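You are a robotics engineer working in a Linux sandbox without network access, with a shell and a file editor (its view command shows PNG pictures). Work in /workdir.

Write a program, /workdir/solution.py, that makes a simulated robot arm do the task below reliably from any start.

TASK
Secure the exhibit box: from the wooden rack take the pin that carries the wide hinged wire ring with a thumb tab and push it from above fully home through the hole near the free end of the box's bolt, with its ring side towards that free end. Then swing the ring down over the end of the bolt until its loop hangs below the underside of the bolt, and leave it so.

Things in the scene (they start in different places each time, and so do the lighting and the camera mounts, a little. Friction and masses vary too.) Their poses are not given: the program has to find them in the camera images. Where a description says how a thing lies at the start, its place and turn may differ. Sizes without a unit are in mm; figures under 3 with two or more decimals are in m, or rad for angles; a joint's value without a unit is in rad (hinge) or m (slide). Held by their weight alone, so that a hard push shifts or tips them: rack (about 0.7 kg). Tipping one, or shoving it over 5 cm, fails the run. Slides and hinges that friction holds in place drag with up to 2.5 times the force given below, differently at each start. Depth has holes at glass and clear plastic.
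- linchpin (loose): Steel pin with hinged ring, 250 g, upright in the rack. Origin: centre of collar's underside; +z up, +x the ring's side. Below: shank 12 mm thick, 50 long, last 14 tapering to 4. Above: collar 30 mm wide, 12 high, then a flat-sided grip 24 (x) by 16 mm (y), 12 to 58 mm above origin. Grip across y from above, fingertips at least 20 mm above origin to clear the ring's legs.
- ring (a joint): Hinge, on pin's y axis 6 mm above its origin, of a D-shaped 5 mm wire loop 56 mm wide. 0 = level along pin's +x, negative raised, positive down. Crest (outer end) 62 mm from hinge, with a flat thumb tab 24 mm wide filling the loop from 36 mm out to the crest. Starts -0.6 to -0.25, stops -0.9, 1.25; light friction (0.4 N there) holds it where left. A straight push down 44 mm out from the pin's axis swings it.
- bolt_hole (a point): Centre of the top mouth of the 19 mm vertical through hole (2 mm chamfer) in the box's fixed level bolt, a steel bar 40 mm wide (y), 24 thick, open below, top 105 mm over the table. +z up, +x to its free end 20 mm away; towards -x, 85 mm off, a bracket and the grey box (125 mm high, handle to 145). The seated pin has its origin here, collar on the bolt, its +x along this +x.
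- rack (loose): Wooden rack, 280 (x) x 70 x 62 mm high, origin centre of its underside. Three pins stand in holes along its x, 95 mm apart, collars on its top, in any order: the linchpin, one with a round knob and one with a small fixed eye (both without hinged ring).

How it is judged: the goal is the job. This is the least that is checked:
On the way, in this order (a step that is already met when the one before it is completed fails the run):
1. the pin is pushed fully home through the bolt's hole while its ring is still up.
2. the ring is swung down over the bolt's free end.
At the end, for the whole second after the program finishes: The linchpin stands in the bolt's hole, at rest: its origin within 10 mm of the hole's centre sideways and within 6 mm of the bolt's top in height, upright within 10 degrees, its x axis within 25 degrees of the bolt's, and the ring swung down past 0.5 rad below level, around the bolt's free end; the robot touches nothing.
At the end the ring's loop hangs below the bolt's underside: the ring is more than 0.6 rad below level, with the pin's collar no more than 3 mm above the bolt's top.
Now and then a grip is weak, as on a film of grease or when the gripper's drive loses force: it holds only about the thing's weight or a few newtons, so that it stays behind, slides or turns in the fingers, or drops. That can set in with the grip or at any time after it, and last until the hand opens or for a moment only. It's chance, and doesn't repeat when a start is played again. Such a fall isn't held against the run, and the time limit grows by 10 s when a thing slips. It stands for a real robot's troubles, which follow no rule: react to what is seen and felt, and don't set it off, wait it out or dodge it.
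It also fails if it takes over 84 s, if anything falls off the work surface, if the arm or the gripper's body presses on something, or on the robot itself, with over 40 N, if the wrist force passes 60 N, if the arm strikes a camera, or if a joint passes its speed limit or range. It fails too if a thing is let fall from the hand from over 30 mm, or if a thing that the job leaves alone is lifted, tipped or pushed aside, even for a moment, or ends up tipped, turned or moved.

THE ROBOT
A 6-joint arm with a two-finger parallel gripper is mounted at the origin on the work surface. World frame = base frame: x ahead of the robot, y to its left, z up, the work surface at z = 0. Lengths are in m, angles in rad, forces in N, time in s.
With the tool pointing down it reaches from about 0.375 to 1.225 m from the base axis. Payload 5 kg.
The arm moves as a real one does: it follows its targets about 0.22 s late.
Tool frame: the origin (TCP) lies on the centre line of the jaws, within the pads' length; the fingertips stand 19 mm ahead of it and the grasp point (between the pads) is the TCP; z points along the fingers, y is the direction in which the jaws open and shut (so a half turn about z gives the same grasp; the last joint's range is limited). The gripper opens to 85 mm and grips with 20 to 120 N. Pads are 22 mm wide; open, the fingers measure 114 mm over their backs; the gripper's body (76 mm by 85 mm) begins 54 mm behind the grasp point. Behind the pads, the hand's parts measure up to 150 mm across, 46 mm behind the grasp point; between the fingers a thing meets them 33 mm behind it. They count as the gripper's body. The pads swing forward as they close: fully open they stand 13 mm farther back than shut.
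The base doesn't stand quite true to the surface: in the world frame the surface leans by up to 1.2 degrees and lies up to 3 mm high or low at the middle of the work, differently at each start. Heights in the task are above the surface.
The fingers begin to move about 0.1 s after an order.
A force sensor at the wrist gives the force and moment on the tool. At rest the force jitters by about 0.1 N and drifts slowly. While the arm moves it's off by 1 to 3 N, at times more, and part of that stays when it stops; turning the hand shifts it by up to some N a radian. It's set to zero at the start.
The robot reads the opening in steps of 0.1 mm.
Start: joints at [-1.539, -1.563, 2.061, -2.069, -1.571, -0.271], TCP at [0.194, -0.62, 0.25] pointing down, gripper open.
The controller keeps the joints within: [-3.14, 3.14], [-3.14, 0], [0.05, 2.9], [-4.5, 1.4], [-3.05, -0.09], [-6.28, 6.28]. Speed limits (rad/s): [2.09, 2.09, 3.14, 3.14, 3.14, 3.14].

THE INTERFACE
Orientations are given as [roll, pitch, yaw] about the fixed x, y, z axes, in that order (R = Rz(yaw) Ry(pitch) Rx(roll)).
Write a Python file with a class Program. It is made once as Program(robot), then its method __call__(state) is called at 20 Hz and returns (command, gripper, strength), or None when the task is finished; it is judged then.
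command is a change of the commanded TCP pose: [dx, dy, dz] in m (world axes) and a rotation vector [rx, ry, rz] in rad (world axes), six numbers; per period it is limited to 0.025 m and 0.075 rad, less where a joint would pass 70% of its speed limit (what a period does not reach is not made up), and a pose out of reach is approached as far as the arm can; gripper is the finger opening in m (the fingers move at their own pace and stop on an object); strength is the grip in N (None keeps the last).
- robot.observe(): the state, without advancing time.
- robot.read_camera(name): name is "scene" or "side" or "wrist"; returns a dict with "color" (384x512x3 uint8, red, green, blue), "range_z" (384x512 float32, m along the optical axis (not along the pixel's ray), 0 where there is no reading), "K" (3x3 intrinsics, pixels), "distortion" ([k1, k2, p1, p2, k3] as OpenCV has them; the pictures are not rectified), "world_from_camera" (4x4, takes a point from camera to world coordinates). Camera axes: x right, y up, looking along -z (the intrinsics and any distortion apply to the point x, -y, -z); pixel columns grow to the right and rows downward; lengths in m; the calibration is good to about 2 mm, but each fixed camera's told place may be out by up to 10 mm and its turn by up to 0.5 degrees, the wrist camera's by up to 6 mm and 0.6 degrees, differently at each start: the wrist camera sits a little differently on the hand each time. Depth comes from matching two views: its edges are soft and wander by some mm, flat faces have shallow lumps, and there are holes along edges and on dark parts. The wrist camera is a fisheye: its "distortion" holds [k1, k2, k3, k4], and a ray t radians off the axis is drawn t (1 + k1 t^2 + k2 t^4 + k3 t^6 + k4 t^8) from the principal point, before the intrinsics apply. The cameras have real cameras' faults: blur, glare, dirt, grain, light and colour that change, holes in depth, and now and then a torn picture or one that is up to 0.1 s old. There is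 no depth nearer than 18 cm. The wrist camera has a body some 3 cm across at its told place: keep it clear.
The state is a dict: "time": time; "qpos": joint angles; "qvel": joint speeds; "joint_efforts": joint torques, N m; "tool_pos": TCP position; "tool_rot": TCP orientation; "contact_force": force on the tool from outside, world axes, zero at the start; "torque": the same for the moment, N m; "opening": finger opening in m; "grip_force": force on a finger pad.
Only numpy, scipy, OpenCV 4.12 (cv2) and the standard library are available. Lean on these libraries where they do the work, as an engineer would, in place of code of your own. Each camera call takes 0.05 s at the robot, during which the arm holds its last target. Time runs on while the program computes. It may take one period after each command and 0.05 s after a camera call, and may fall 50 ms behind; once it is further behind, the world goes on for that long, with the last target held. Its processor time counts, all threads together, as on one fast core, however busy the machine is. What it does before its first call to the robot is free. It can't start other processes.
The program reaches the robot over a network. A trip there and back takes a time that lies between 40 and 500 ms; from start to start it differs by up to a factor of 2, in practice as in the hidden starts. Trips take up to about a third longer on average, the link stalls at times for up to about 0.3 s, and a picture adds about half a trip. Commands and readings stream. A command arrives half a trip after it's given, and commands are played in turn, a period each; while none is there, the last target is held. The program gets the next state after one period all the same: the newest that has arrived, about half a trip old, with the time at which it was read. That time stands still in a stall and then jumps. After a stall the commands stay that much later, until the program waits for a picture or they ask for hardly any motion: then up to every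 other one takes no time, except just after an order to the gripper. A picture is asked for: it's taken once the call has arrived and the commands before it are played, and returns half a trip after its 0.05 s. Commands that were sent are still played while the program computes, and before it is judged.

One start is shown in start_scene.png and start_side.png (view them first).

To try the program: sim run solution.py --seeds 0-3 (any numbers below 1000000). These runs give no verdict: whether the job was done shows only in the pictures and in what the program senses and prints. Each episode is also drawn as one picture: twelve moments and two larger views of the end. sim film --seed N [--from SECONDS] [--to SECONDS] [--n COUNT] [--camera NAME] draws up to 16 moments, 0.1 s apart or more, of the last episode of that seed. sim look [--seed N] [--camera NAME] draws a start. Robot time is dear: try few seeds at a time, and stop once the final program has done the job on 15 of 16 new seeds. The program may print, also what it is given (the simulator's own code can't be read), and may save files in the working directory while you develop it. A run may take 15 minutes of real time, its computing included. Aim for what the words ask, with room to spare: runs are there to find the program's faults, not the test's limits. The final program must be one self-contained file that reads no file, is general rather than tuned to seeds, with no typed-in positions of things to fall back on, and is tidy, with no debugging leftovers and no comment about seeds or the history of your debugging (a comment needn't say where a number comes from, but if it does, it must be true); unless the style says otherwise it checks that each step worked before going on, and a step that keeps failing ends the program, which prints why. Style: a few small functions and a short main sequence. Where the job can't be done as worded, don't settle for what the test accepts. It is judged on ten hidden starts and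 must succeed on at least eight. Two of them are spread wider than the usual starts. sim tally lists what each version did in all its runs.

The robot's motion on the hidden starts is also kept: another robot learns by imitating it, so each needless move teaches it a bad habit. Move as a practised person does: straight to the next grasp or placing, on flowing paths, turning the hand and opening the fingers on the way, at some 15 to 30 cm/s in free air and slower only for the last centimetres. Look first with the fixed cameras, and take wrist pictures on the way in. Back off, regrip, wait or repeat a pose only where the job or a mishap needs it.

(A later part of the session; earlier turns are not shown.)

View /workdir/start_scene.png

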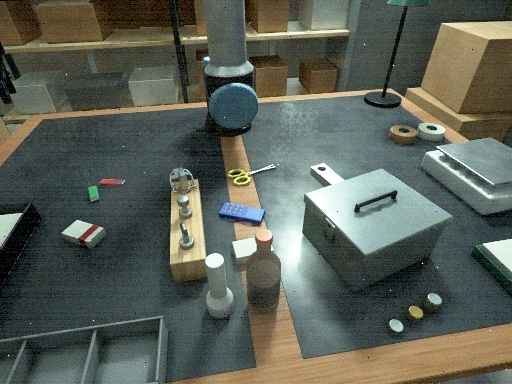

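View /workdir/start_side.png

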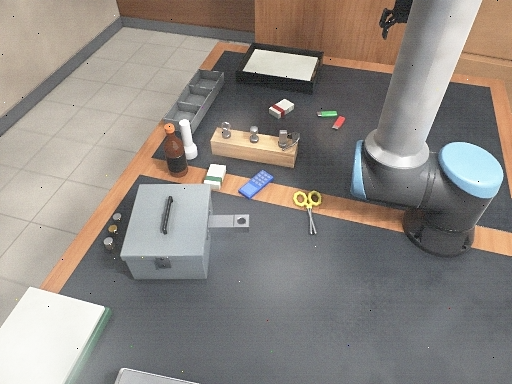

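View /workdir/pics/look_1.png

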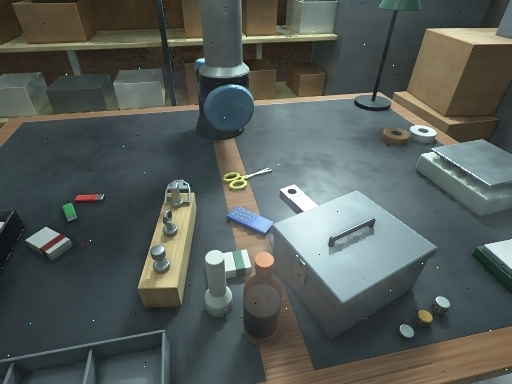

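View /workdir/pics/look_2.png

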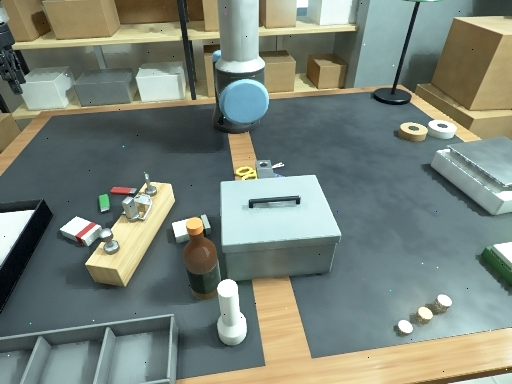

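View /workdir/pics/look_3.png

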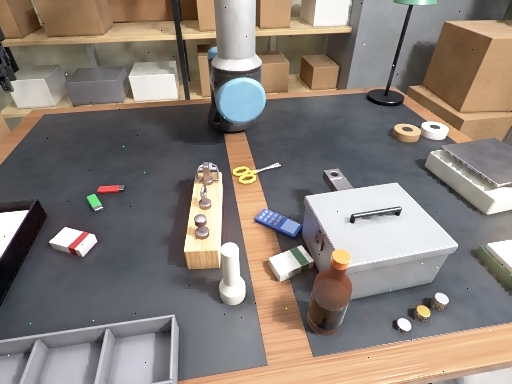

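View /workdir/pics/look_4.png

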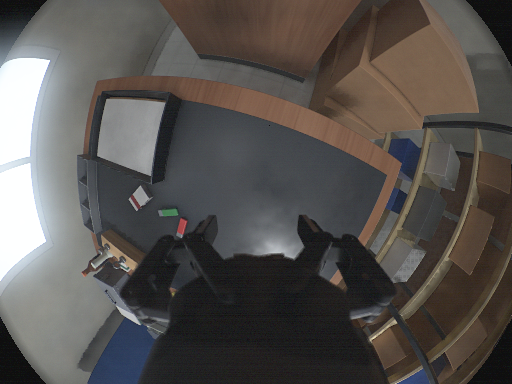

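```bash
mkdir -p /workdir/dev /workdir/data; cd /workdir; cat > dev/cap.py <<'E'
import pickle, time, os, numpy as np
class Program:
    def __init__(s, robot):
        s.r=robot
    def __call__(s, st):
        d={'state':st}
        for n in ['scene','side','wrist','scene','side']:
            d.setdefault(n,[]).append(s.r.read_camera(n)); print(n, s.r.observe()['time'])
        i=0
        while os.path.exists(f'/workdir/data/cap{i}.pkl'): i+=1
        pickle.dump(d,open(f'/workdir/data/cap{i}.pkl','wb'))
        print(i,st)
        return None
E
time sim run dev/cap.py --seeds 0-7; ls data pics
```

```text
seed 0: ran (3.79 s)
  peaks (forces smoothed over 0.04 s; joint_speed as a share of its limit): {'wrist_N': 0.06, 'joint_speed': 0.0}
  printed:
    scene 0.3417
    side 0.8583
    wrist 1.325
    scene 1.85
    side 2.3333
    3 {'time': 0.0, 'qpos': array([-1.5390166 , -1.56330911,  2.06123172, -2.06879354, -1.57080009,
           -0.27104327]), 'qvel': array([ 1.14114393e-03, -5.01843000e-04, -1.77071990e-03, -1.33427284e-03,
           -1.67948001e-03, -9.52821058e-05]), 'joint_efforts': array([-3.41370576e-01, -4.13058856e+01, -4.17163301e+01, -4.15399114e+00,
           -4.03928664e-03,  6.98899464e-03]), 'tool_pos': array([ 0.19381069, -0.62043215,  0.25033136]), 'tool_rot': array([ 3.14156905e+00, -7.08708424e-05, -1.26797333e+00]), 'contact_force': array([0., 0., 0.]), 'torque': array([-7.63415985e-05, -1.07415068e-03,  6.49764917e-04]), 'grip_force': 0.0, 'opening': 0.085384}
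seed 1: ran (3.26 s)
  peaks (forces smoothed over 0.04 s; joint_speed as a share of its limit): {'wrist_N': 0.04, 'joint_speed': 0.0}
  printed:
    scene 0.275
    side 0.6417
    wrist 1.075
    scene 1.45
    side 1.85
    1 {'time': 0.0, 'qpos': array([-1.53899663, -1.56329057,  2.06120361, -2.06881386, -1.57079436,
           -0.27098992]), 'qvel': array([-5.10793435e-05,  1.44017050e-04, -1.79763877e-03,  3.86897530e-04,
            2.07349517e-03,  1.96969577e-03]), 'joint_efforts': array([ 7.55822940e-01, -4.21968423e+01, -4.14431833e+01, -4.12704775e+00,
            4.96006995e-02,  1.64670277e-02]), 'tool_pos': array([ 0.19382533, -0.62045029,  0.25033966]), 'tool_rot': array([ 3.14156658e+00, -1.01207827e-04, -1.26800670e+00]), 'contact_force': array([0., 0., 0.]), 'torque': array([0.01245002, 0.00829953, 0.0046913 ]), 'grip_force': 0.0, 'opening': 0.085384}
seed 2: ran (3.12 s)
  peaks (forces smoothed over 0.04 s; joint_speed as a share of its limit): {'wrist_N': 0.03, 'joint_speed': 0.0}
  printed:
    scene 0.275
    side 0.6333
    wrist 0.9833
    scene 1.3583
    side 1.725
    0 {'time': 0.0, 'qpos': array([-1.53896922, -1.5632899 ,  2.06121652, -2.06879539, -1.57081637,
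           -0.27097361]), 'qvel': array([-0.00058648, -0.00087464,  0.001925  ,  0.00037662,  0.00188145,
           -0.00158384]), 'joint_efforts': array([-5.96882505e-01, -4.11474333e+01, -4.17739659e+01, -4.15951170e+00,
           -1.05407248e-02, -1.27341263e-02]), 'tool_pos': array([ 0.193836 , -0.6204332,  0.250329 ]), 'tool_rot': array([ 3.14155395e+00, -6.44345534e-05, -1.26799561e+00]), 'contact_force': array([0., 0., 0.]), 'torque': array([-0.00019112,  0.00180872,  0.00136394]), 'grip_force': 0.0, 'opening': 0.085384}
seed 3: ran (4.43 s)
  peaks (forces smoothed over 0.04 s; joint_speed as a share of its limit): {'wrist_N': 0.04, 'joint_speed': 0.0}
  printed:
    scene 0.425
    side 1.025
    wrist 1.7
    scene 2.2917
    side 2.9167
    2 {'time': 0.0, 'qpos': array([-1.53898885, -1.56329354,  2.06119641, -2.06879797, -1.57076727,
           -0.27100032]), 'qvel': array([-0.00076554,  0.0011807 , -0.00010029,  0.00163156,  0.00059537,
           -0.00105193]), 'joint_efforts': array([-9.98803161e-01, -4.18146423e+01, -4.15802909e+01, -4.12153400e+00,
           -3.52305632e-02, -2.67792609e-03]), 'tool_pos': array([ 0.19383747, -0.62044796,  0.25034409]), 'tool_rot': array([-3.14159110e+00, -1.02946575e-04, -1.26798853e+00]), 'contact_force': array([0., 0., 0.]), 'torque': array([-0.00980121,  0.00153514,  0.00747171]), 'grip_force': 0.0, 'opening': 0.085384}
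seed 4: ran (3.77 s)
  peaks (forces smoothed over 0.04 s; joint_speed as a share of its limit): {'wrist_N': 0.04, 'joint_speed': 0.0}
  printed:
    scene 0.375
    side 0.8083
    wrist 1.275
    scene 1.8167
    side 2.3083
    4 {'time': 0.0, 'qpos': array([-1.53899178, -1.56328976,  2.06121082, -2.06878157, -1.57079019,
           -0.27100189]), 'qvel': array([ 0.00028918,  0.00069873, -0.00035125, -0.0008449 , -0.00012442,
            0.00038621]), 'joint_efforts': array([ 6.35379057e-01, -4.24215902e+01, -4.14015776e+01, -4.11803312e+00,
            6.11172924e-03, -9.67554939e-03]), 'tool_pos': array([ 0.19382906, -0.62043671,  0.2503308 ]), 'tool_rot': array([ 3.14158138e+00, -6.34841145e-05, -1.26798989e+00]), 'contact_force': array([0., 0., 0.]), 'torque': array([ 0.00173866, -0.00325187,  0.01521715]), 'grip_force': 0.0, 'opening': 0.085384}
seed 5: ran (3.82 s)
  peaks (forces smoothed over 0.04 s; joint_speed as a share of its limit): {'wrist_N': 0.07, 'joint_speed': 0.0}
  printed:
    scene 0.4833
    side 0.9583
    wrist 1.425
    scene 1.8667
    side 2.35
    5 {'time': 0.0, 'qpos': array([-1.53898746, -1.56331117,  2.06120564, -2.06882869, -1.57078626,
           -0.27102725]), 'qvel': array([ 5.13813833e-04,  2.14154751e-03, -1.13449473e-03, -1.83492774e-03,
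            5.32613749e-04, -6.41764613e-05]), 'joint_efforts': array([-5.50956431e-01, -4.09342556e+01, -4.18707882e+01, -4.15122974e+00,
           -2.32587638e-02,  8.29823950e-03]), 'tool_pos': array([ 0.19383326, -0.62044993,  0.25035308]), 'tool_rot': array([ 3.14156543e+00, -1.35557651e-04, -1.26796021e+00]), 'contact_force': array([0., 0., 0.]), 'torque': array([-0.01464485, -0.00515075, -0.00124941]), 'grip_force': 0.0, 'opening': 0.085384}
seed 6: ran (4.1 s)
  peaks (forces smoothed over 0.04 s; joint_speed as a share of its limit): {'wrist_N': 0.04, 'joint_speed': 0.0}
  printed:
    scene 0.3917
    side 0.9417
    wrist 1.5417
    scene 2.0917
    side 2.6333
    7 {'time': 0.0, 'qpos': array([-1.53901845, -1.56331445,  2.06120491, -2.06880643, -1.57082303,
           -0.27097721]), 'qvel': array([-0.00101757,  0.00178463,  0.00024484, -0.00164867, -0.00047769,
            0.00066255]), 'joint_efforts': array([ 4.87676807e-01, -4.18945350e+01, -4.15553589e+01, -4.11581306e+00,
            4.34549809e-02,  8.02552609e-03]), 'tool_pos': array([ 0.19380389, -0.62045039,  0.25035292]), 'tool_rot': array([ 3.14153490e+00, -1.08130688e-04, -1.26804124e+00]), 'contact_force': array([0., 0., 0.]), 'torque': array([ 0.00181137, -0.00980056,  0.00675785]), 'grip_force': 0.0, 'opening': 0.085384}
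seed 7: ran (3.1 s)
  peaks (forces smoothed over 0.04 s; joint_speed as a share of its limit): {'wrist_N': 0.03, 'joint_speed': 0.0}
  printed:
    scene 0.2417
    side 0.6167
    wrist 1.0
    scene 1.275
    side 1.6917
    6 {'time': 0.0, 'qpos': array([-1.53901098, -1.56328906,  2.06120067, -2.06883634, -1.57078993,
           -0.27102097]), 'qvel': array([-1.09375995e-03,  3.76887360e-06, -2.26778856e-04,  5.04332616e-04,
            7.39048615e-04, -8.73566264e-04]), 'joint_efforts': array([-9.22633632e-01, -4.09793445e+01, -4.18346709e+01, -4.12337214e+00,
           -3.63437227e-02, -2.46626039e-02]), 'tool_pos': array([ 0.19381787, -0.62046082,  0.25034324]), 'tool_rot': array([ 3.14156444e+00, -1.25430446e-04, -1.26799001e+00]), 'contact_force': array([0., 0., 0.]), 'torque': array([ 0.01154923, -0.00402557, -0.01066345]), 'grip_force': 0.0, 'opening': 0.085384}
8 run
data:
cap0.pkl
cap1.pkl
cap2.pkl
cap3.pkl
cap4.pkl
cap5.pkl
cap6.pkl
cap7.pkl

pics:
look_1.png
look_2.png
look_3.png
look_4.png

real	0m17.351s
user	0m0.035s
sys	0m0.005s
```

```bash
cd /workdir; cat > dev/v1.py <<'E'
import pickle,numpy as np,cv2
from scipy.spatial.transform import Rotation as R
np.set_printoptions(precision=4,suppress=True)
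def cloud(c):
    v,u=np.mgrid[:384,:512]
    n=cv2.undistortPoints(np.stack([u,v],-1).reshape(-1,1,2).astype(np.float32),c['K'],np.array(c['distortion'])).reshape(384,512,2)
    z=c['range_z'];P=np.stack([n[...,0]*z,-n[...,1]*z,-z],-1);T=c['world_from_camera']
    return P@T[:3,:3].T+T[:3,3]
rows=[]
for i in range(8):
    d=pickle.load(open(f'data/cap{i}.pkl','rb'))
    if i<2:
      for n in ['scene','side','wrist']:
        c=d[n][0];print(n,c.keys(),c['K'],c['distortion'],c['world_from_camera'],sep='\n')
    T=np.eye(4);T[:3,:3]=R.from_euler('xyz',d['state']['tool_rot']).as_matrix();T[:3,3]=d['state']['tool_pos']
    print(np.linalg.inv(T)@d['wrist'][0]['world_from_camera'])
    if i<4:
      row=[]
      for n in ['scene','side']:
        c=d[n][0];P=cloud(c);ok=c['range_z']>0
        p=P[ok];col=c['color'][ok][:,::-1];o=np.argsort(p[:,2]);p=p[o];col=col[o]
        m=(p[:,0]>.2)&(p[:,0]<1.0)&(abs(p[:,1])<.4)&(p[:,2]<.3)
        p=p[m];col=col[m]
        a=np.zeros((400,400,3),np.uint8);b=a.copy()
        ix=((p[:,0]-.2)*500).astype(int);iy=((p[:,1]+.4)*500).astype(int)
        a[ix,iy]=col;b[ix,iy]=cv2.applyColorMap(np.clip(p[:,2]/.16*255,0,255).astype(np.uint8)[:,None],cv2.COLORMAP_TURBO)[:,0]
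        row+=[a,b]
      rows.append(np.hstack(row))
cv2.imwrite('dev/a.png',np.vstack(rows))
d=pickle.load(open(f'data/cap3.pkl','rb'))
rows=[]
for n in ['scene','side','wrist']:
    c=d[n][0];z=c['range_z']
    P=cloud(c)[...,2]/.16 if n!='wrist' else z
    h=cv2.applyColorMap(np.clip(P*255,0,255).astype(np.uint8),cv2.COLORMAP_TURBO);h[z==0]=255
    rows.append(np.hstack([c['color'][...,::-1],h]))
cv2.imwrite('dev/b.png',cv2.resize(np.vstack(rows),None,fx=1.6,fy=1.6))
E
python3 dev/v1.py
```

View /workdir/dev/a.png

View /workdir/dev/b.png

```text
scene
dict_keys(['color', 'range_z', 'K', 'distortion', 'world_from_camera'])
[[305.24    0.    250.172]
 [  0.    304.936 190.58 ]
 [  0.      0.      1.   ]]
[0. 0. 0. 0. 0.]
[[ 0.135  -0.6205  0.7725  1.1216]
 [ 0.9908  0.086  -0.104  -0.0872]
 [-0.0019  0.7795  0.6264  0.5487]
 [ 0.      0.      0.      1.    ]]
side
dict_keys(['color', 'range_z', 'K', 'distortion', 'world_from_camera'])
[[392.4     0.    253.036]
 [  0.    392.4   173.66 ]
 [  0.      0.      1.   ]]
[-0.  0.  0.  0.  0.]
[[-0.9501  0.2195 -0.2216  0.2915]
 [-0.3118 -0.6848  0.6587  0.7699]
 [-0.0071  0.6949  0.7191  0.9391]
 [ 0.      0.      0.      1.    ]]
wrist
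dict_keys(['color', 'range_z', 'K', 'distortion', 'world_from_camera'])
[[138.3733   0.     255.5   ]
 [  0.     138.3733 191.5   ]
 [  0.       0.       1.    ]]
[ 0.1158 -0.0274  0.      0.    ]
[[-0.9551  0.2857  0.0785  0.2183]
 [-0.2963 -0.9216 -0.2508 -0.6828]
 [ 0.0007 -0.2628  0.9648  0.3737]
 [ 0.      0.      0.      1.    ]]
[[-0.002   0.9648  0.2629  0.0668]
 [ 1.      0.0021 -0.0001 -0.0048]
 [-0.0007  0.2629 -0.9648 -0.1234]
 [ 0.      0.      0.      1.    ]]
scene
dict_keys(['color', 'range_z', 'K', 'distortion', 'world_from_camera'])
[[305.24    0.    250.172]
 [  0.    304.936 190.58 ]
 [  0.      0.      1.   ]]
[0. 0. 0. 0. 0.]
[[ 0.1991 -0.579   0.7907  1.1197]
 [ 0.98    0.1145 -0.1629 -0.1123]
 [ 0.0038  0.8073  0.5902  0.5172]
 [ 0.      0.      0.      1.    ]]
side
dict_keys(['color', 'range_z', 'K', 'distortion', 'world_from_camera'])
[[392.4     0.    253.036]
 [  0.    392.4   173.66 ]
 [  0.      0.      1.   ]]
[-0.  0.  0.  0.  0.]
[[-0.9602  0.2013 -0.1937  0.3117]
 [-0.2793 -0.6844  0.6735  0.7784]
 [ 0.003   0.7008  0.7134  0.9096]
 [ 0.      0.      0.      1.    ]]
wrist
dict_keys(['color', 'range_z', 'K', 'distortion', 'world_from_camera'])
[[138.3733   0.     255.5   ]
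 [  0.     138.3733 191.5   ]
 [  0.       0.       1.    ]]
[ 0.1158 -0.0274  0.      0.    ]
[[-0.9551  0.2857  0.0785  0.2183]
 [-0.2963 -0.9216 -0.2508 -0.6828]
 [ 0.0007 -0.2628  0.9648  0.3738]
 [ 0.      0.      0.      1.    ]]
[[-0.002   0.9648  0.2629  0.0668]
 [ 1.      0.0021 -0.0001 -0.0048]
 [-0.0007  0.2629 -0.9648 -0.1234]
 [ 0.      0.      0.      1.    ]]
[[-0.002   0.9648  0.2629  0.0668]
 [ 1.      0.0021 -0.0002 -0.0048]
 [-0.0007  0.2629 -0.9648 -0.1234]
 [ 0.      0.      0.      1.    ]]
[[-0.002   0.9648  0.2629  0.0668]
 [ 1.      0.0022 -0.0001 -0.0048]
 [-0.0007  0.2629 -0.9648 -0.1234]
 [ 0.      0.      0.      1.    ]]
[[-0.002   0.9648  0.2629  0.0668]
 [ 1.      0.0021 -0.0001 -0.0048]
 [-0.0007  0.2629 -0.9648 -0.1234]
 [ 0.      0.      0.      1.    ]]
[[-0.0021  0.9648  0.2629  0.0668]
 [ 1.      0.0022 -0.0001 -0.0048]
 [-0.0007  0.2629 -0.9648 -0.1234]
 [ 0.      0.      0.      1.    ]]
[[-0.002   0.9648  0.2629  0.0668]
 [ 1.      0.0021 -0.0001 -0.0048]
 [-0.0007  0.2629 -0.9648 -0.1234]
 [ 0.      0.      0.      1.    ]]
[[-0.002   0.9648  0.2629  0.0668]
 [ 1.      0.0021 -0.0001 -0.0048]
 [-0.0007  0.2629 -0.9648 -0.1234]
 [ 0.      0.      0.      1.    ]]
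```

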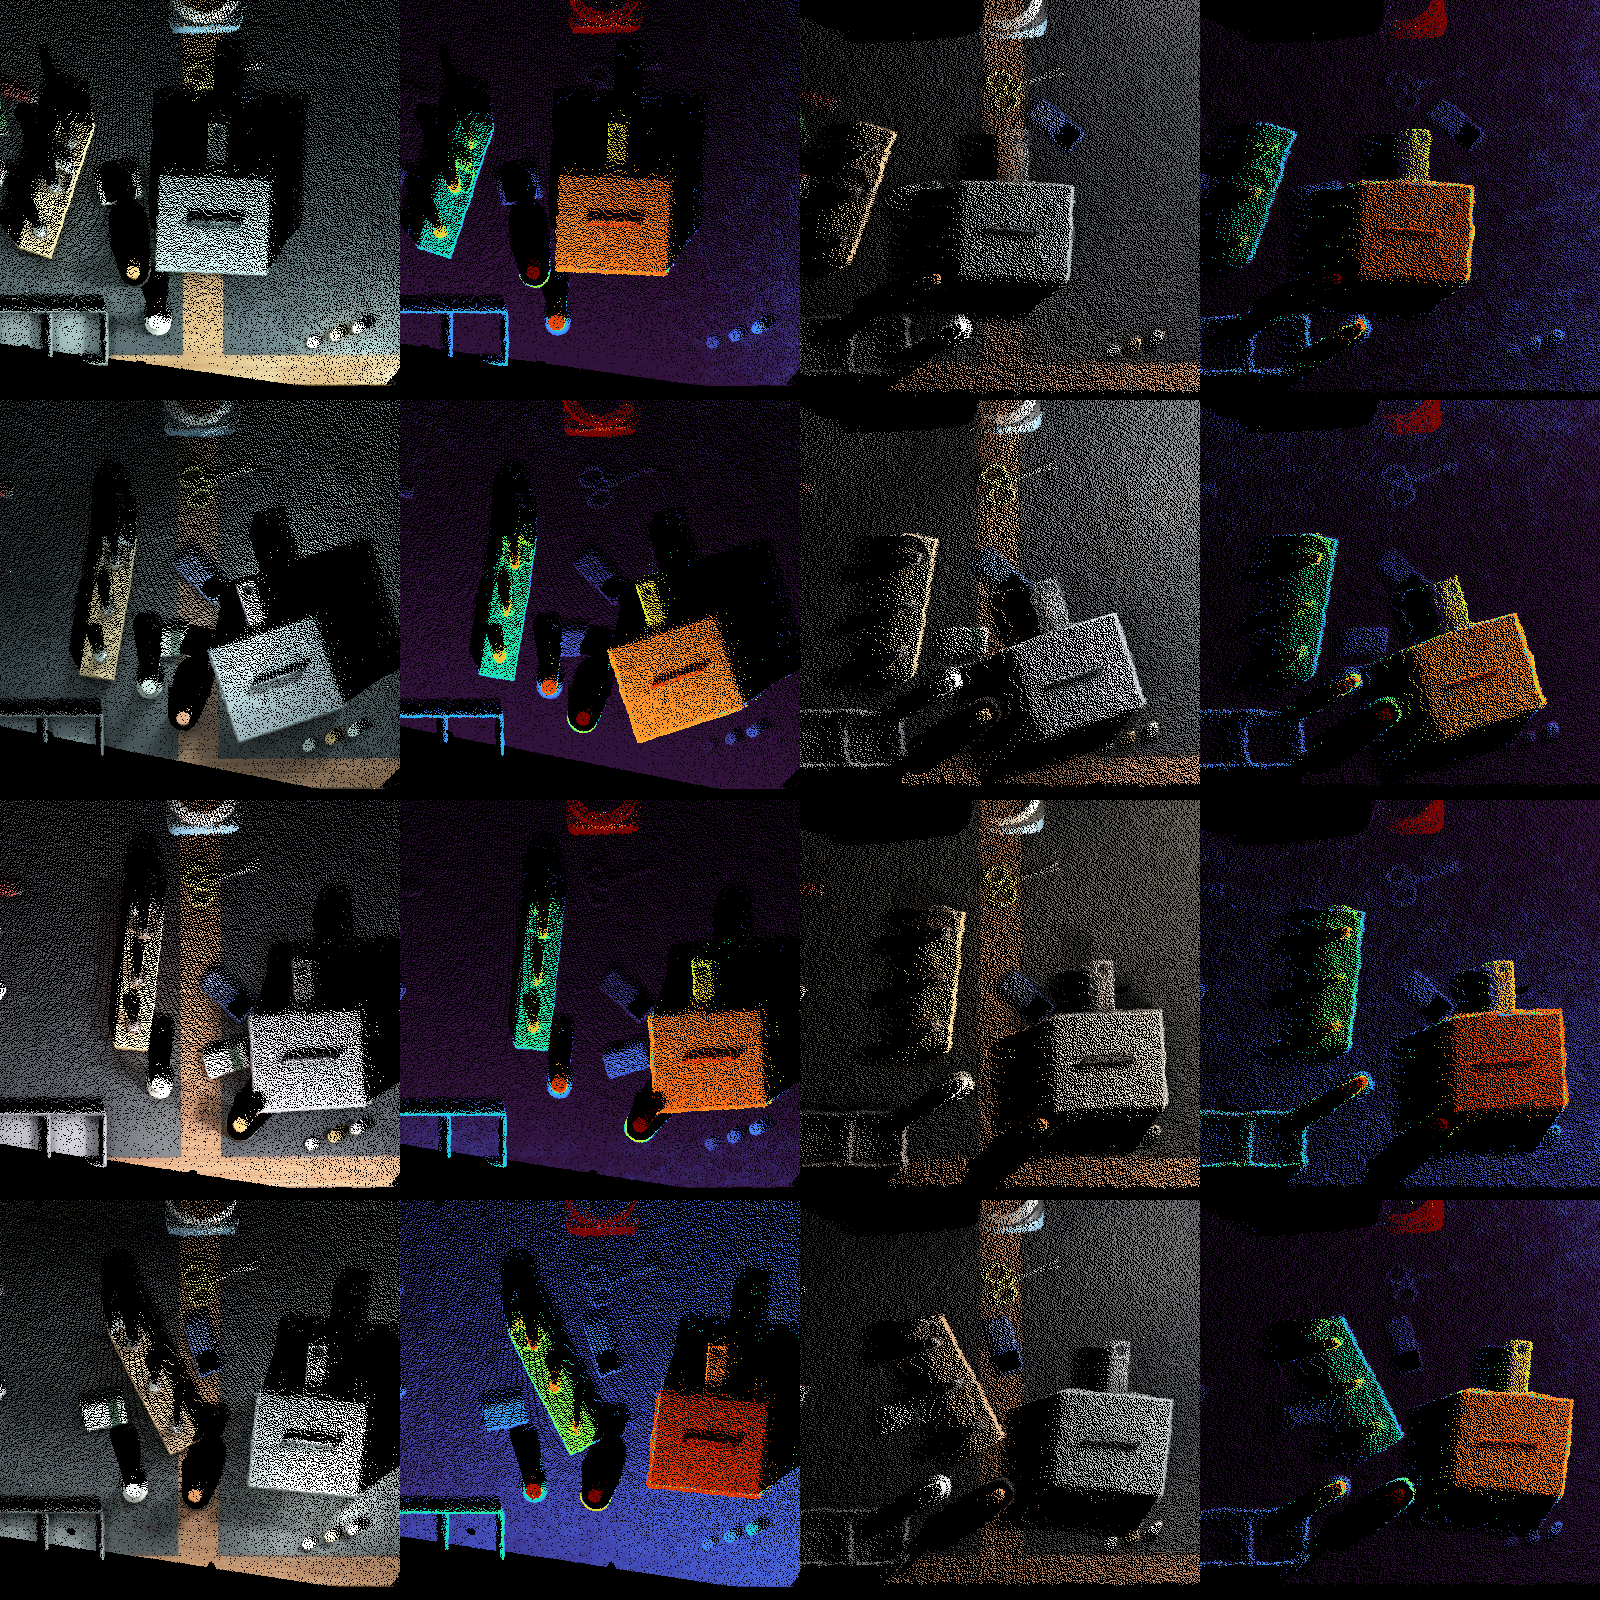

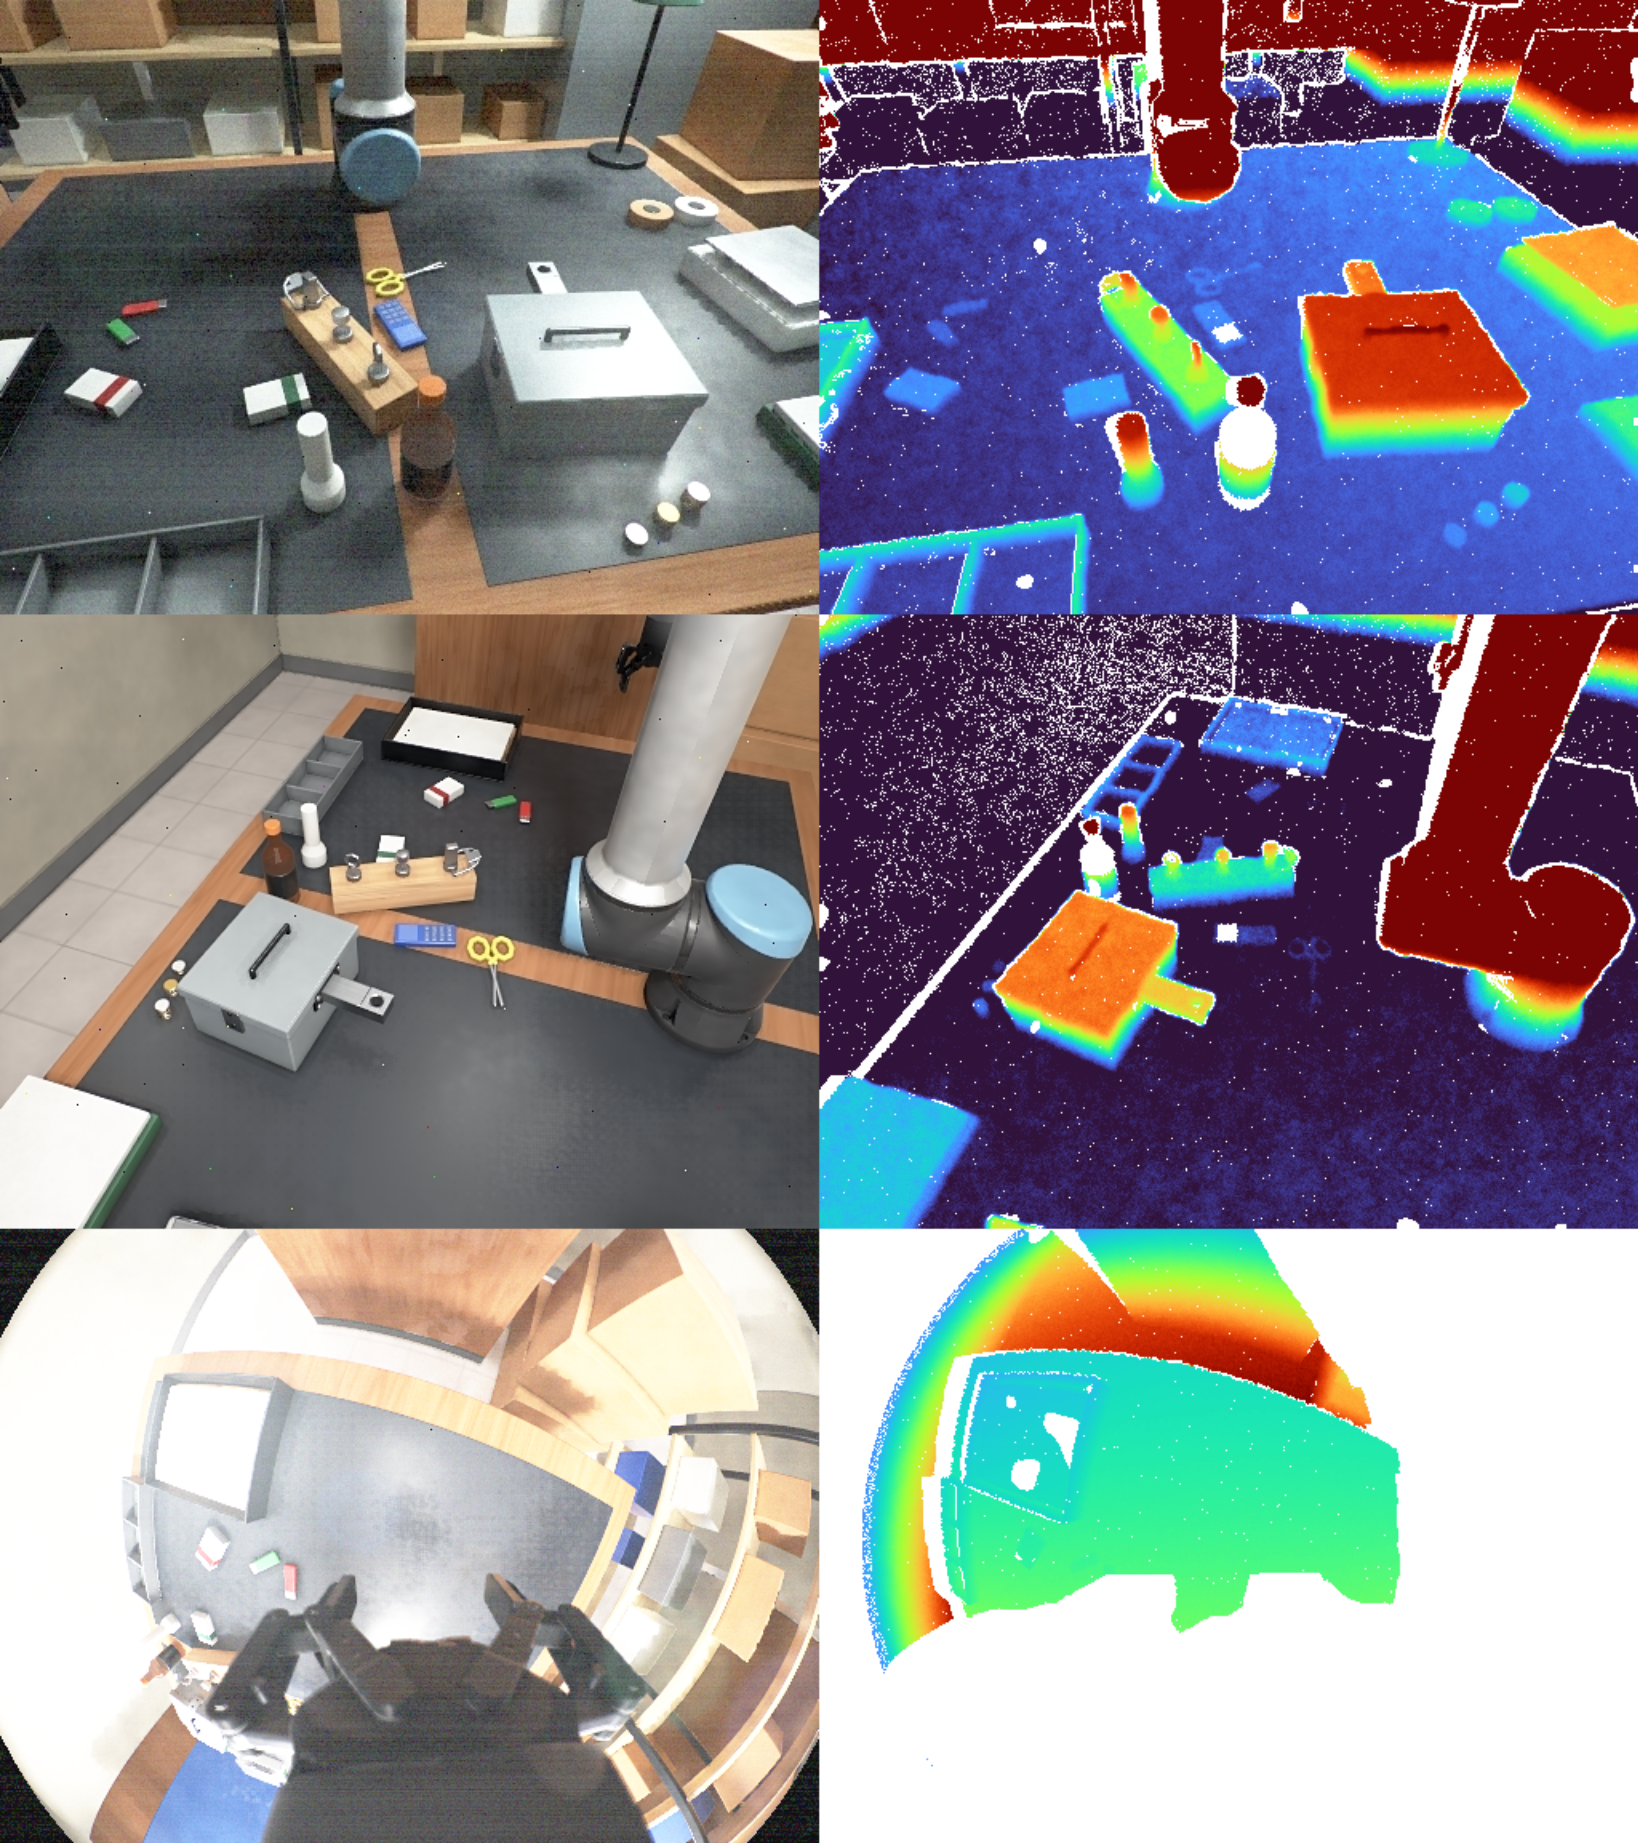

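```bash
cd /workdir; cat > dev/v2.py <<'E'
import pickle,numpy as np,cv2
np.set_printoptions(precision=4,suppress=True)
def cloud(c):
    v,u=np.mgrid[:384,:512]
    n=cv2.undistortPoints(np.stack([u,v],-1).reshape(-1,1,2).astype(np.float32),c['K'],np.array(c['distortion'])).reshape(384,512,2)
    z=c['range_z'];P=np.stack([n[...,0]*z,-n[...,1]*z,-z],-1);T=c['world_from_camera']
    return P@T[:3,:3].T+T[:3,3]
rows=[]
for i in range(8):
    d=pickle.load(open(f'data/cap{i}.pkl','rb'));row=[]
    for n in ['scene','side']:
        c=d[n][0];P=cloud(c);ok=c['range_z']>0
        m=ok&(P[...,0]>.3)&(P[...,0]<.9)&(abs(P[...,1])<.4)&(abs(P[...,2])<.035)
        p=P[m]
        for t in [.02,.01,.005,.004]:
            k=np.linalg.lstsq(np.c_[p[:,:2],np.ones(len(p))],p[:,2],rcond=None)[0];p=P[m];p=p[abs(p[:,2]-p[:,:2]@k[:2]-k[2])<t]
        H=P[...,2]-P[...,:2]@k[:2]-k[2];print(i,n,k)
        mm=(ok&(abs(H-.062)<.007)&(P[...,0]>.3)&(P[...,0]<.85)&(abs(P[...,1]+.1)<.3)).astype(np.uint8)
        mm=cv2.morphologyEx(mm,cv2.MORPH_OPEN,np.ones((4,4)))
        _,l,s,ce=cv2.connectedComponentsWithStats(mm);j=1+s[1:,4].argmax();u,v=ce[j].astype(int)
        h=cv2.applyColorMap(np.clip((H-.04)/.09*255,0,255).astype(np.uint8),cv2.COLORMAP_TURBO);h[~ok]=255
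        w=(slice(v-55,v+35),slice(u-60,u+60)) if n=='scene' else (slice(v-38,v+22),slice(u-50,u+50))
        for im in (c['color'][...,::-1],h): row.append(cv2.resize(im[w],(360 if n=='scene' else 450,270),interpolation=cv2.INTER_CUBIC))
    rows.append(np.hstack(row))
cv2.imwrite('dev/a.png',np.vstack(rows))
def fk(q,tcp=0):
    d=[.1807,0,0,.17415,.11985,.11655];a=[0,-.6127,-.57155,0,0,0];al=[np.pi/2,0,0,np.pi/2,-np.pi/2,0];T=np.diag([-1.,-1,1,1])
    for i in range(6):
        c,s,ca,sa=np.cos(q[i]),np.sin(q[i]),np.cos(al[i]),np.sin(al[i])
        T=T@np.array([[c,-s*ca,s*sa,a[i]*c],[s,c*ca,-c*sa,a[i]*s],[0,sa,ca,d[i]],[0,0,0,1]])
    return T
print(fk(d['state']['qpos']),d['state']['tool_pos'])
E
python3 dev/v2.py
```

View /workdir/dev/a.png

```text
0 scene [ 0.0033  0.0187 -0.0058]
0 side [ 0.009   0.0147 -0.0067]
1 scene [-0.0149  0.0007  0.0042]
1 side [-0.0191 -0.0049  0.0083]
2 scene [ 0.0237  0.001  -0.0197]
2 side [ 0.022  -0.0035 -0.0067]
3 scene [-0.0051  0.0156  0.0174]
3 side [-0.0078  0.014  -0.0003]
4 scene [-0.0167 -0.0057  0.0198]
4 side [-0.0172 -0.0014  0.005 ]
5 scene [-0.0031  0.0109  0.0062]
5 side [ 0.0019  0.0193 -0.0018]
6 scene [0.0067 0.0167 0.0037]
6 side [ 0.0083  0.016  -0.0026]
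7 scene [-0.0097  0.0047  0.012 ]
7 side [-0.0069  0.0011  0.0135]
[[-0.9545 -0.2982 -0.      0.194 ]
 [-0.2982  0.9545 -0.0001 -0.6208]
 [ 0.0001 -0.0001 -1.      0.4039]
 [ 0.      0.      0.      1.    ]] [ 0.1938 -0.6205  0.2504]
```

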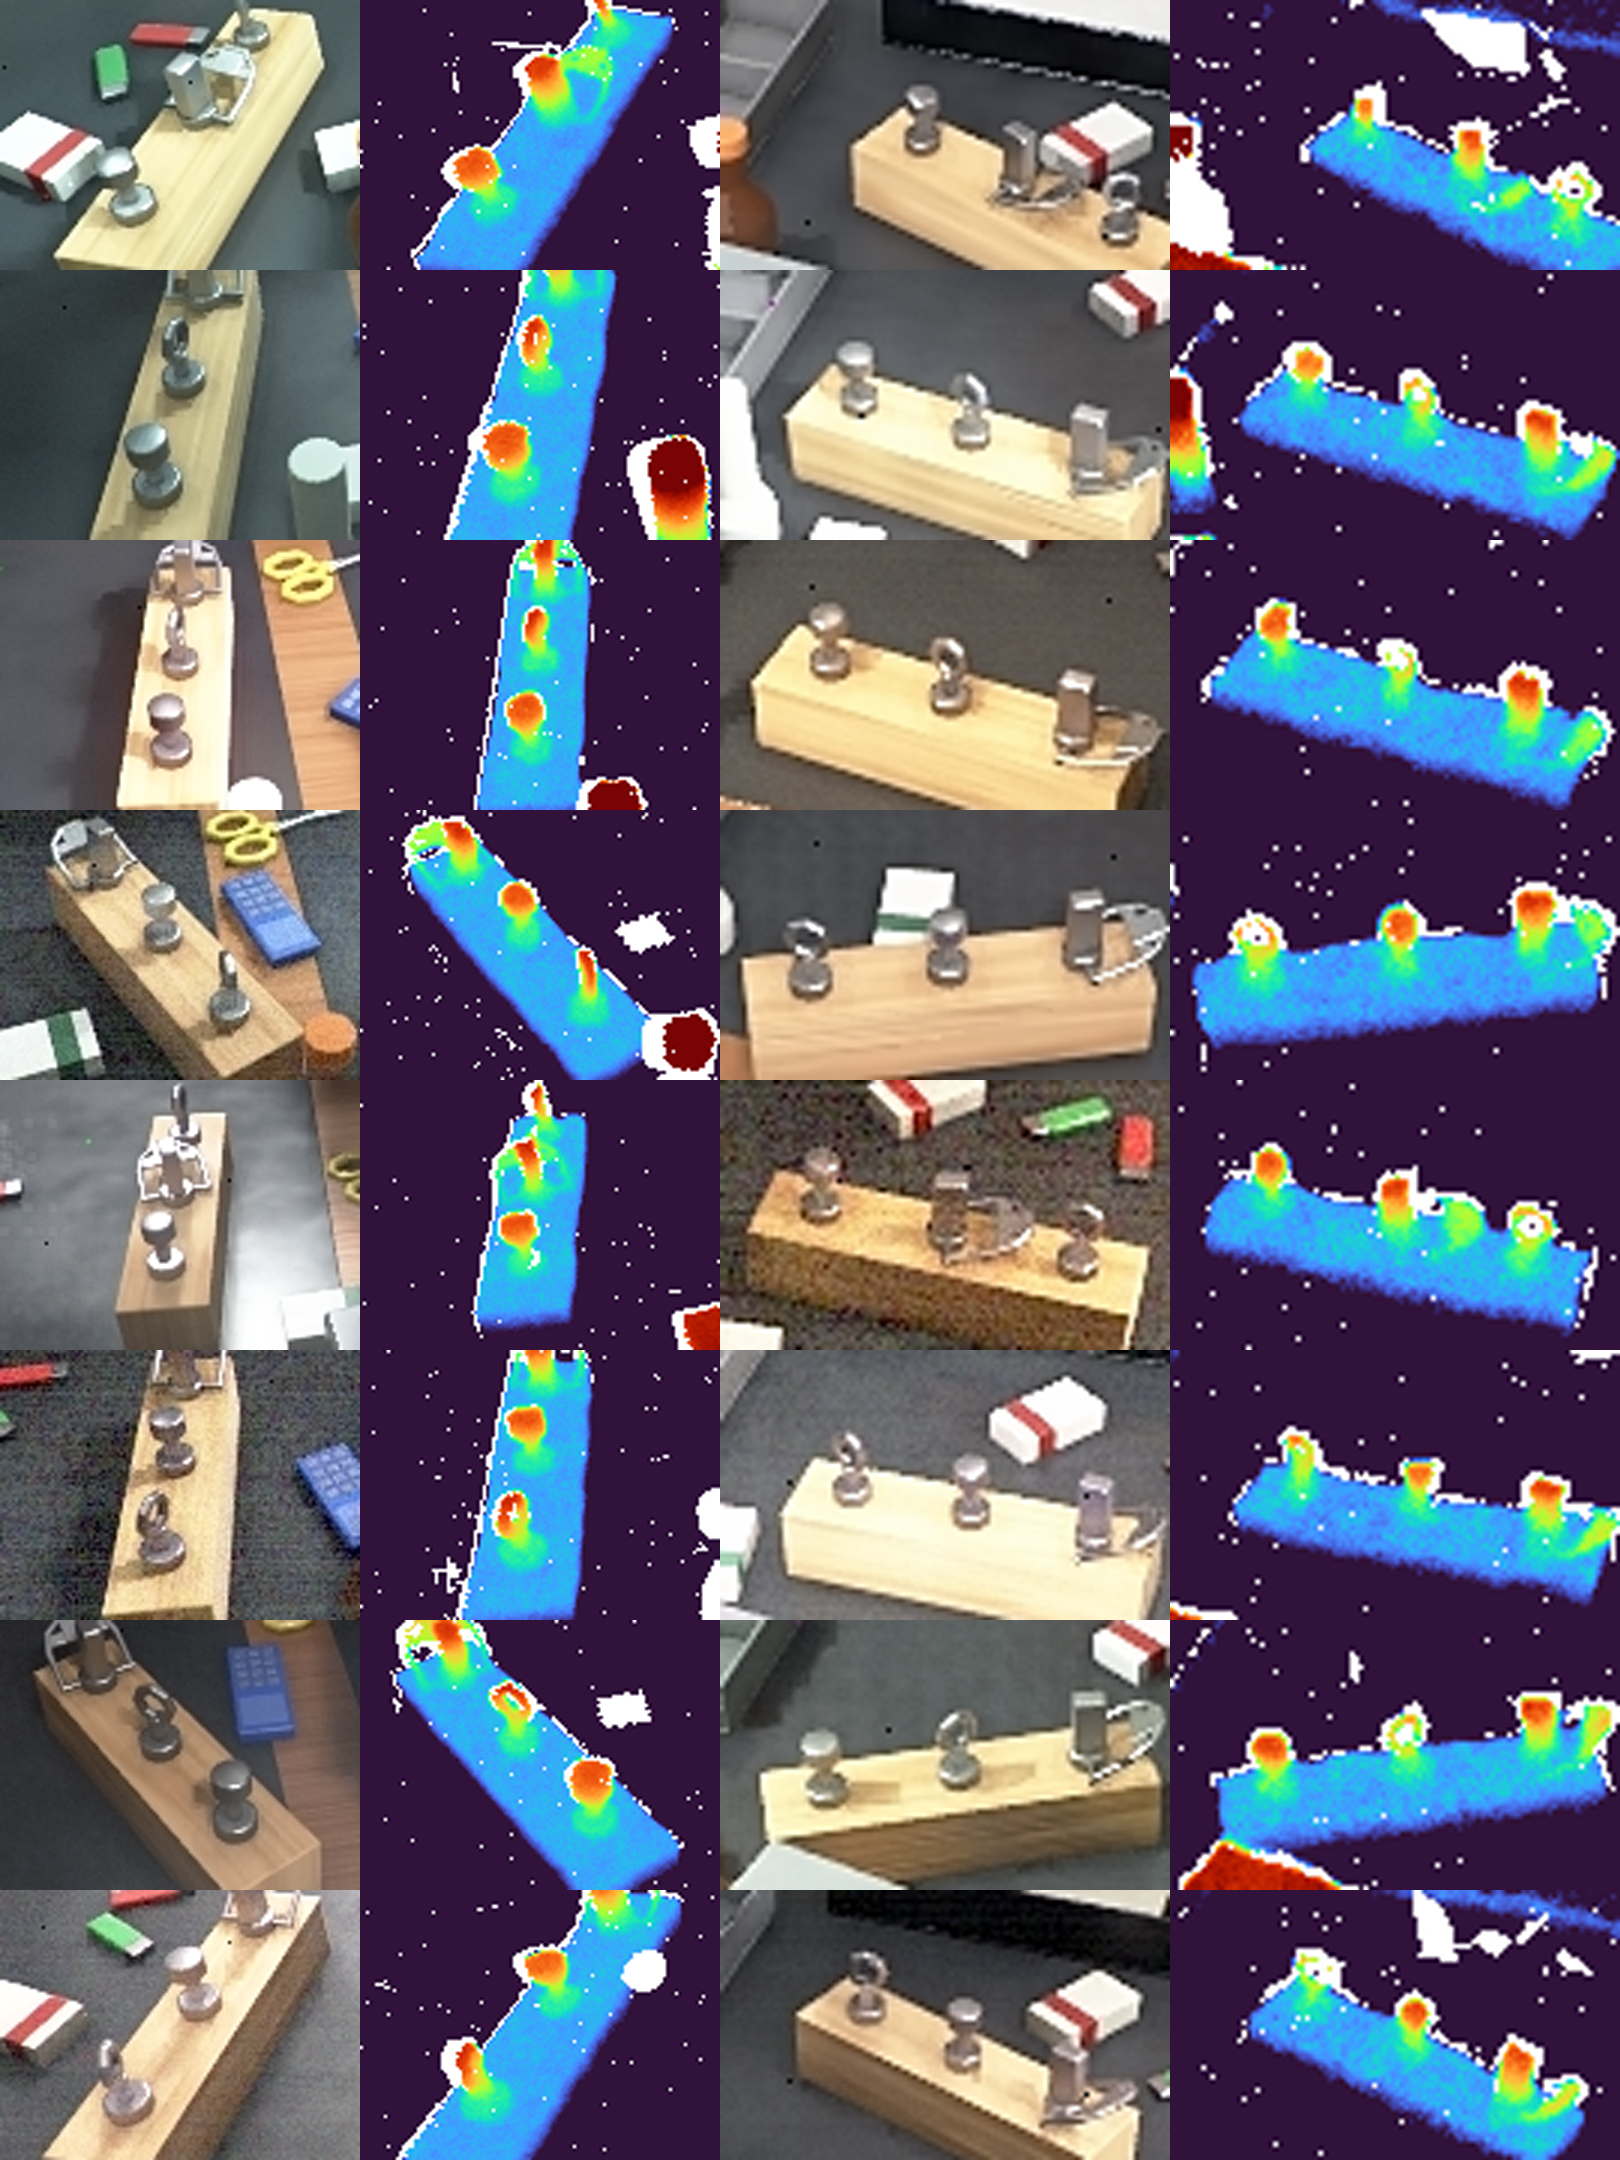

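```bash
cd /workdir; cat > dev/core.py <<'E'
import cv2
import numpy as np
from scipy.spatial.transform import Rotation
DT=0.05
class Failed(Exception): pass
def pose(p=(0,0,0), yaw=0.0, pitch=0.0):
    T=np.eye(4); T[:3,:3]=Rotation.from_euler('ZY',[yaw,pitch]).as_matrix(); T[:3,3]=p; return T
def apply(T,p): return np.asarray(p)@T[:3,:3].T+T[:3,3]
inv=np.linalg.inv
def cloud(pic, fisheye=False):
    v,u=np.nonzero(pic['range_z']>0); z=pic['range_z'][v,u]
    K=pic['K']; n=(np.c_[u,v]-K[:2,2])/K[[0,1],[0,1]]
    if fisheye:
        keep=np.hypot(*n.T)<1.3; u,v,z=u[keep],v[keep],z[keep]
        n=cv2.fisheye.undistortPoints(np.c_[u,v].astype(float)[:,None],K,np.asarray(pic['distortion'],float))[:,0]
    else:
        n=cv2.undistortPoints(np.c_[u,v].astype(float)[:,None],K,np.asarray(pic['distortion'],float))[:,0]
    return apply(pic['world_from_camera'],np.c_[n[:,0]*z,-n[:,1]*z,-z])
def surface(P):
    P=P[(abs(P[:,2])<.04)&(P[:,0]>.2)&(np.hypot(P[:,0],P[:,1])<.95)][::7]
    A=np.c_[P[:,:2],np.ones(len(P))]; k=np.array([0,0,np.median(P[:,2])])
    for tol in (.015,.008,.004,.003,.003):
        m=abs(A@k-P[:,2])<tol; k=np.linalg.lstsq(A[m],P[m,2],rcond=None)[0]
    T=np.eye(4); T[:3,:3]=Rotation.from_rotvec([k[1],-k[0],0]).as_matrix(); T[2,3]=k[2]
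    return T
def slabs(P,height,cell=.004):
    Q=P[(abs(P[:,2]-height)<.006)&(abs(P[:,:2])<1.2).all(1),:2]
    ij=((Q+1.2)/cell).astype(int); g=np.zeros((601,601),np.uint8); g[ij[:,0],ij[:,1]]=1
    g=cv2.morphologyEx(g,cv2.MORPH_CLOSE,np.ones((3,3))); g=cv2.morphologyEx(g,cv2.MORPH_OPEN,np.ones((5,5)))
    _,lab=cv2.connectedComponents(g); l=lab[ij[:,0],ij[:,1]]
    for i in np.unique(l[l>0]):
        c,(a,b),ang=cv2.minAreaRect(Q[l==i].astype(np.float32))
        yield pose([*c,height],np.radians(ang+90*(b>a))),max(a,b),min(a,b)
def find_rack(P):
    c=[(abs(a-.28)+2*abs(b-.07),T) for T,a,b in slabs(P,.062)]
    return min(c,key=lambda t:t[0])
def find_bolt(P):
    best=(0,None)
    for T,a,b in slabs(P,.125):
        if b<.1: continue
        for k in range(4):
            F=T@pose(yaw=k*np.pi/2)@pose([(a,b)[k%2]/2,0,-.02]); q=apply(inv(F),P[abs(P[:,2]-.105)<.006])
            q=q[(q[:,0]>.02)&(q[:,0]<.13)&(abs(q[:,1])<.04)]
            if len(q)>best[0]: best=(len(q),F@pose([np.percentile(q[:,0],98)-.02,np.median(q[:,1]),0]),a,b,np.percentile(q[:,0],98),np.median(q[:,1]))
    return best
def ring_votes(q,yaws,angles):
    q=q[(q[:,2]>.009)&(q[:,2]<.048)&(np.hypot(q[:,0],q[:,1])<.068)&(np.hypot(q[:,0],q[:,1])>.022)]
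    x=np.outer(np.cos(yaws),q[:,0])+np.outer(np.sin(yaws),q[:,1]); y=np.outer(np.cos(yaws),q[:,1])-np.outer(np.sin(yaws),q[:,0]); z=q[:,2]-.006
    out=[]
    for a in angles:
        u=x*np.cos(a)-z*np.sin(a); w=x*np.sin(a)+z*np.cos(a)
        out.append((np.exp(-((w-.001)/.004)**2)*(u>.01)*(np.hypot(np.maximum(u-.034,0),y)<.031)).sum(1))
    return np.array(out)
class Base:
    def __init__(s,robot): s.robot=robot; s.gen=s.main(); s.grip=.085; s.strength=None
    def __call__(s,st):
        s.st=st; return next(s.gen,None)
    def step(s,T):
        d=np.r_[T[:3,3]-s.cmd[:3,3],Rotation.from_matrix(T[:3,:3]@s.cmd[:3,:3].T).as_rotvec()]; s.cmd=T
        return d,s.grip,s.strength
    def move(s,T,v=.25):
        A=s.cmd; rv=Rotation.from_matrix(T[:3,:3]@A[:3,:3].T).as_rotvec()
        n=int(max(np.linalg.norm(T[:3,3]-A[:3,3])/v,np.linalg.norm(rv)/.7,.5)/DT)
        for t in np.arange(1,n+1)/n:
            f=t*t*(3-2*t); M=np.eye(4); M[:3,3]=A[:3,3]+f*(T[:3,3]-A[:3,3]); M[:3,:3]=Rotation.from_rotvec(f*rv).as_matrix()@A[:3,:3]
            yield s.step(M)
    def hold(s,t):
        for _ in range(int(t/DT)): yield s.step(s.cmd)
def tool(st):
    T=np.eye(4);T[:3,:3]=Rotation.from_euler('xyz',st['tool_rot']).as_matrix();T[:3,3]=st['tool_pos'];return T
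def survey(pics,verbose=False):
    yaws=np.radians(np.arange(0,360,6));angles=np.arange(-.65,-.19,.075)
    Ws=[];racks=[];bolts=[];votes=0
    for pic in pics:
        P=cloud(pic);W=surface(P);P=apply(inv(W),P);P=P[(P[:,2]>.04)&(P[:,2]<.3)]
        e,R=find_rack(P)
        if R[0,0]>0:R=R@pose(yaw=np.pi)
        b=find_bolt(P);Ws.append(W);racks.append(R);bolts.append(b[1])
        v=np.array([ring_votes(apply(inv(R@pose([x,0,0])),P),yaws,angles) for x in(-.095,0,.095)]);votes=votes+v
        if verbose:print(round(e,3),R[:2,3],round(np.arctan2(R[1,0],R[0,0]),2),'|',b[0],b[1][:2,3],round(np.arctan2(b[1][1,0],b[1][0,0]),2),np.array(b[2:]),v.max((1,2)))
    def mean(Ts):
        T=np.mean(Ts,0);T[:3,:3]=Rotation.from_matrix(T[:3,:3]).as_matrix();return T
    k,a,y=np.unravel_index(votes.argmax(),votes.shape)
    if verbose:print('   ',k,angles[a],np.degrees(yaws[y]))
    return mean(Ws),mean(racks)@pose([(k-1)*.095,0,0],yaws[y]),mean(bolts)
E
cat > dev/v3.py <<'E'
import sys,pickle,time;sys.path.insert(0,'dev');from core import *
np.set_printoptions(precision=3,suppress=True)
for i in range(8):
    d=pickle.load(open(f'data/cap{i}.pkl','rb'));t=time.process_time()
    survey([d['scene'][0],d['side'][0]],True);print(time.process_time()-t)
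E
python3 dev/v3.py
```

```text
0.1 [0.528 0.608] -3.04 | 220 [0.469 0.037] 3.1 [ 0.227  0.199  0.1   -0.001] [98.915 87.396 70.431]
0.006 [ 0.587 -0.28 ] 2.86 | 228 [0.481 0.045] 3.12 [ 0.227  0.198  0.105 -0.007] [ 1.111 21.815 14.479]
    0 -0.42500000000000016 336.0
0.41128576400000005
0.009 [ 0.619 -0.185] 2.98 | 360 [0.584 0.094] -2.82 [0.232 0.203 0.098 0.004] [ 2.136  4.371 59.797]
0.05 [ 0.63  -0.181] 2.99 | 310 [0.576 0.103] -2.84 [ 0.23   0.197  0.103 -0.001] [ 6.191 17.648 31.826]
    2 -0.3500000000000002 6.000000000000001
0.4627168799999999
0.01 [ 0.557 -0.122] 3.04 | 270 [0.543 0.202] -3.08 [0.23  0.203 0.097 0.003] [ 4.348  4.5   29.385]
0.034 [ 0.565 -0.12 ] 3.05 | 345 [0.545 0.212] -3.09 [ 0.228  0.197  0.099 -0.004] [ 3.187  4.986 34.994]
    2 -0.2000000000000003 6.000000000000001
0.40928103000000027
0.006 [ 0.57  -0.091] -2.67 | 265 [0.507 0.235] 3.04 [0.228 0.202 0.098 0.001] [ 4.289  4.995 61.444]
0.021 [ 0.569 -0.086] -2.65 | 368 [0.502 0.247] 3.04 [ 0.228  0.202  0.1   -0.   ] [ 3.107  3.815 28.103]
    2 -0.27500000000000024 6.000000000000001
0.4100670470000001
0.004 [ 0.45  -0.176] 3.09 | 358 [0.579 0.036] -3.0 [0.228 0.202 0.098 0.002] [ 3.439 50.61  34.803]
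0.017 [ 0.454 -0.175] 3.09 | 260 [0.581 0.038] -3.0 [0.23  0.197 0.102 0.   ] [ 4.691 44.917 37.994]
    1 -0.2000000000000003 12.000000000000002
0.4075124350000001
0.009 [ 0.569 -0.222] 3.13 | 224 [0.488 0.119] 3.0 [ 0.226  0.196  0.102 -0.002] [ 4.667  5.327 49.181]
0.007 [ 0.561 -0.209] 3.09 | 267 [0.481 0.135] 2.99 [ 0.229  0.201  0.099 -0.001] [ 5.957  3.558 28.907]
    2 -0.42500000000000016 354.0
0.39977326300000016
0.004 [ 0.609 -0.121] -2.67 | 190 [0.431 0.193] 2.95 [0.226 0.199 0.102 0.   ] [ 4.384  9.311 67.379]
0.021 [ 0.613 -0.118] -2.63 | 391 [0.432 0.199] 2.96 [ 0.232  0.199  0.103 -0.002] [ 3.721  7.438 30.392]
    2 -0.5000000000000001 354.0
0.4076159770000003
0.012 [ 0.587 -0.292] 2.79 | 349 [0.569 0.071] -2.89 [0.229 0.201 0.098 0.003] [ 3.413  6.927 67.458]
0.011 [ 0.578 -0.279] 2.79 | 273 [0.563 0.089] -2.92 [0.233 0.195 0.099 0.002] [ 5.431  4.912 28.863]
    2 -0.5000000000000001 0.0
0.43390343800000064
```

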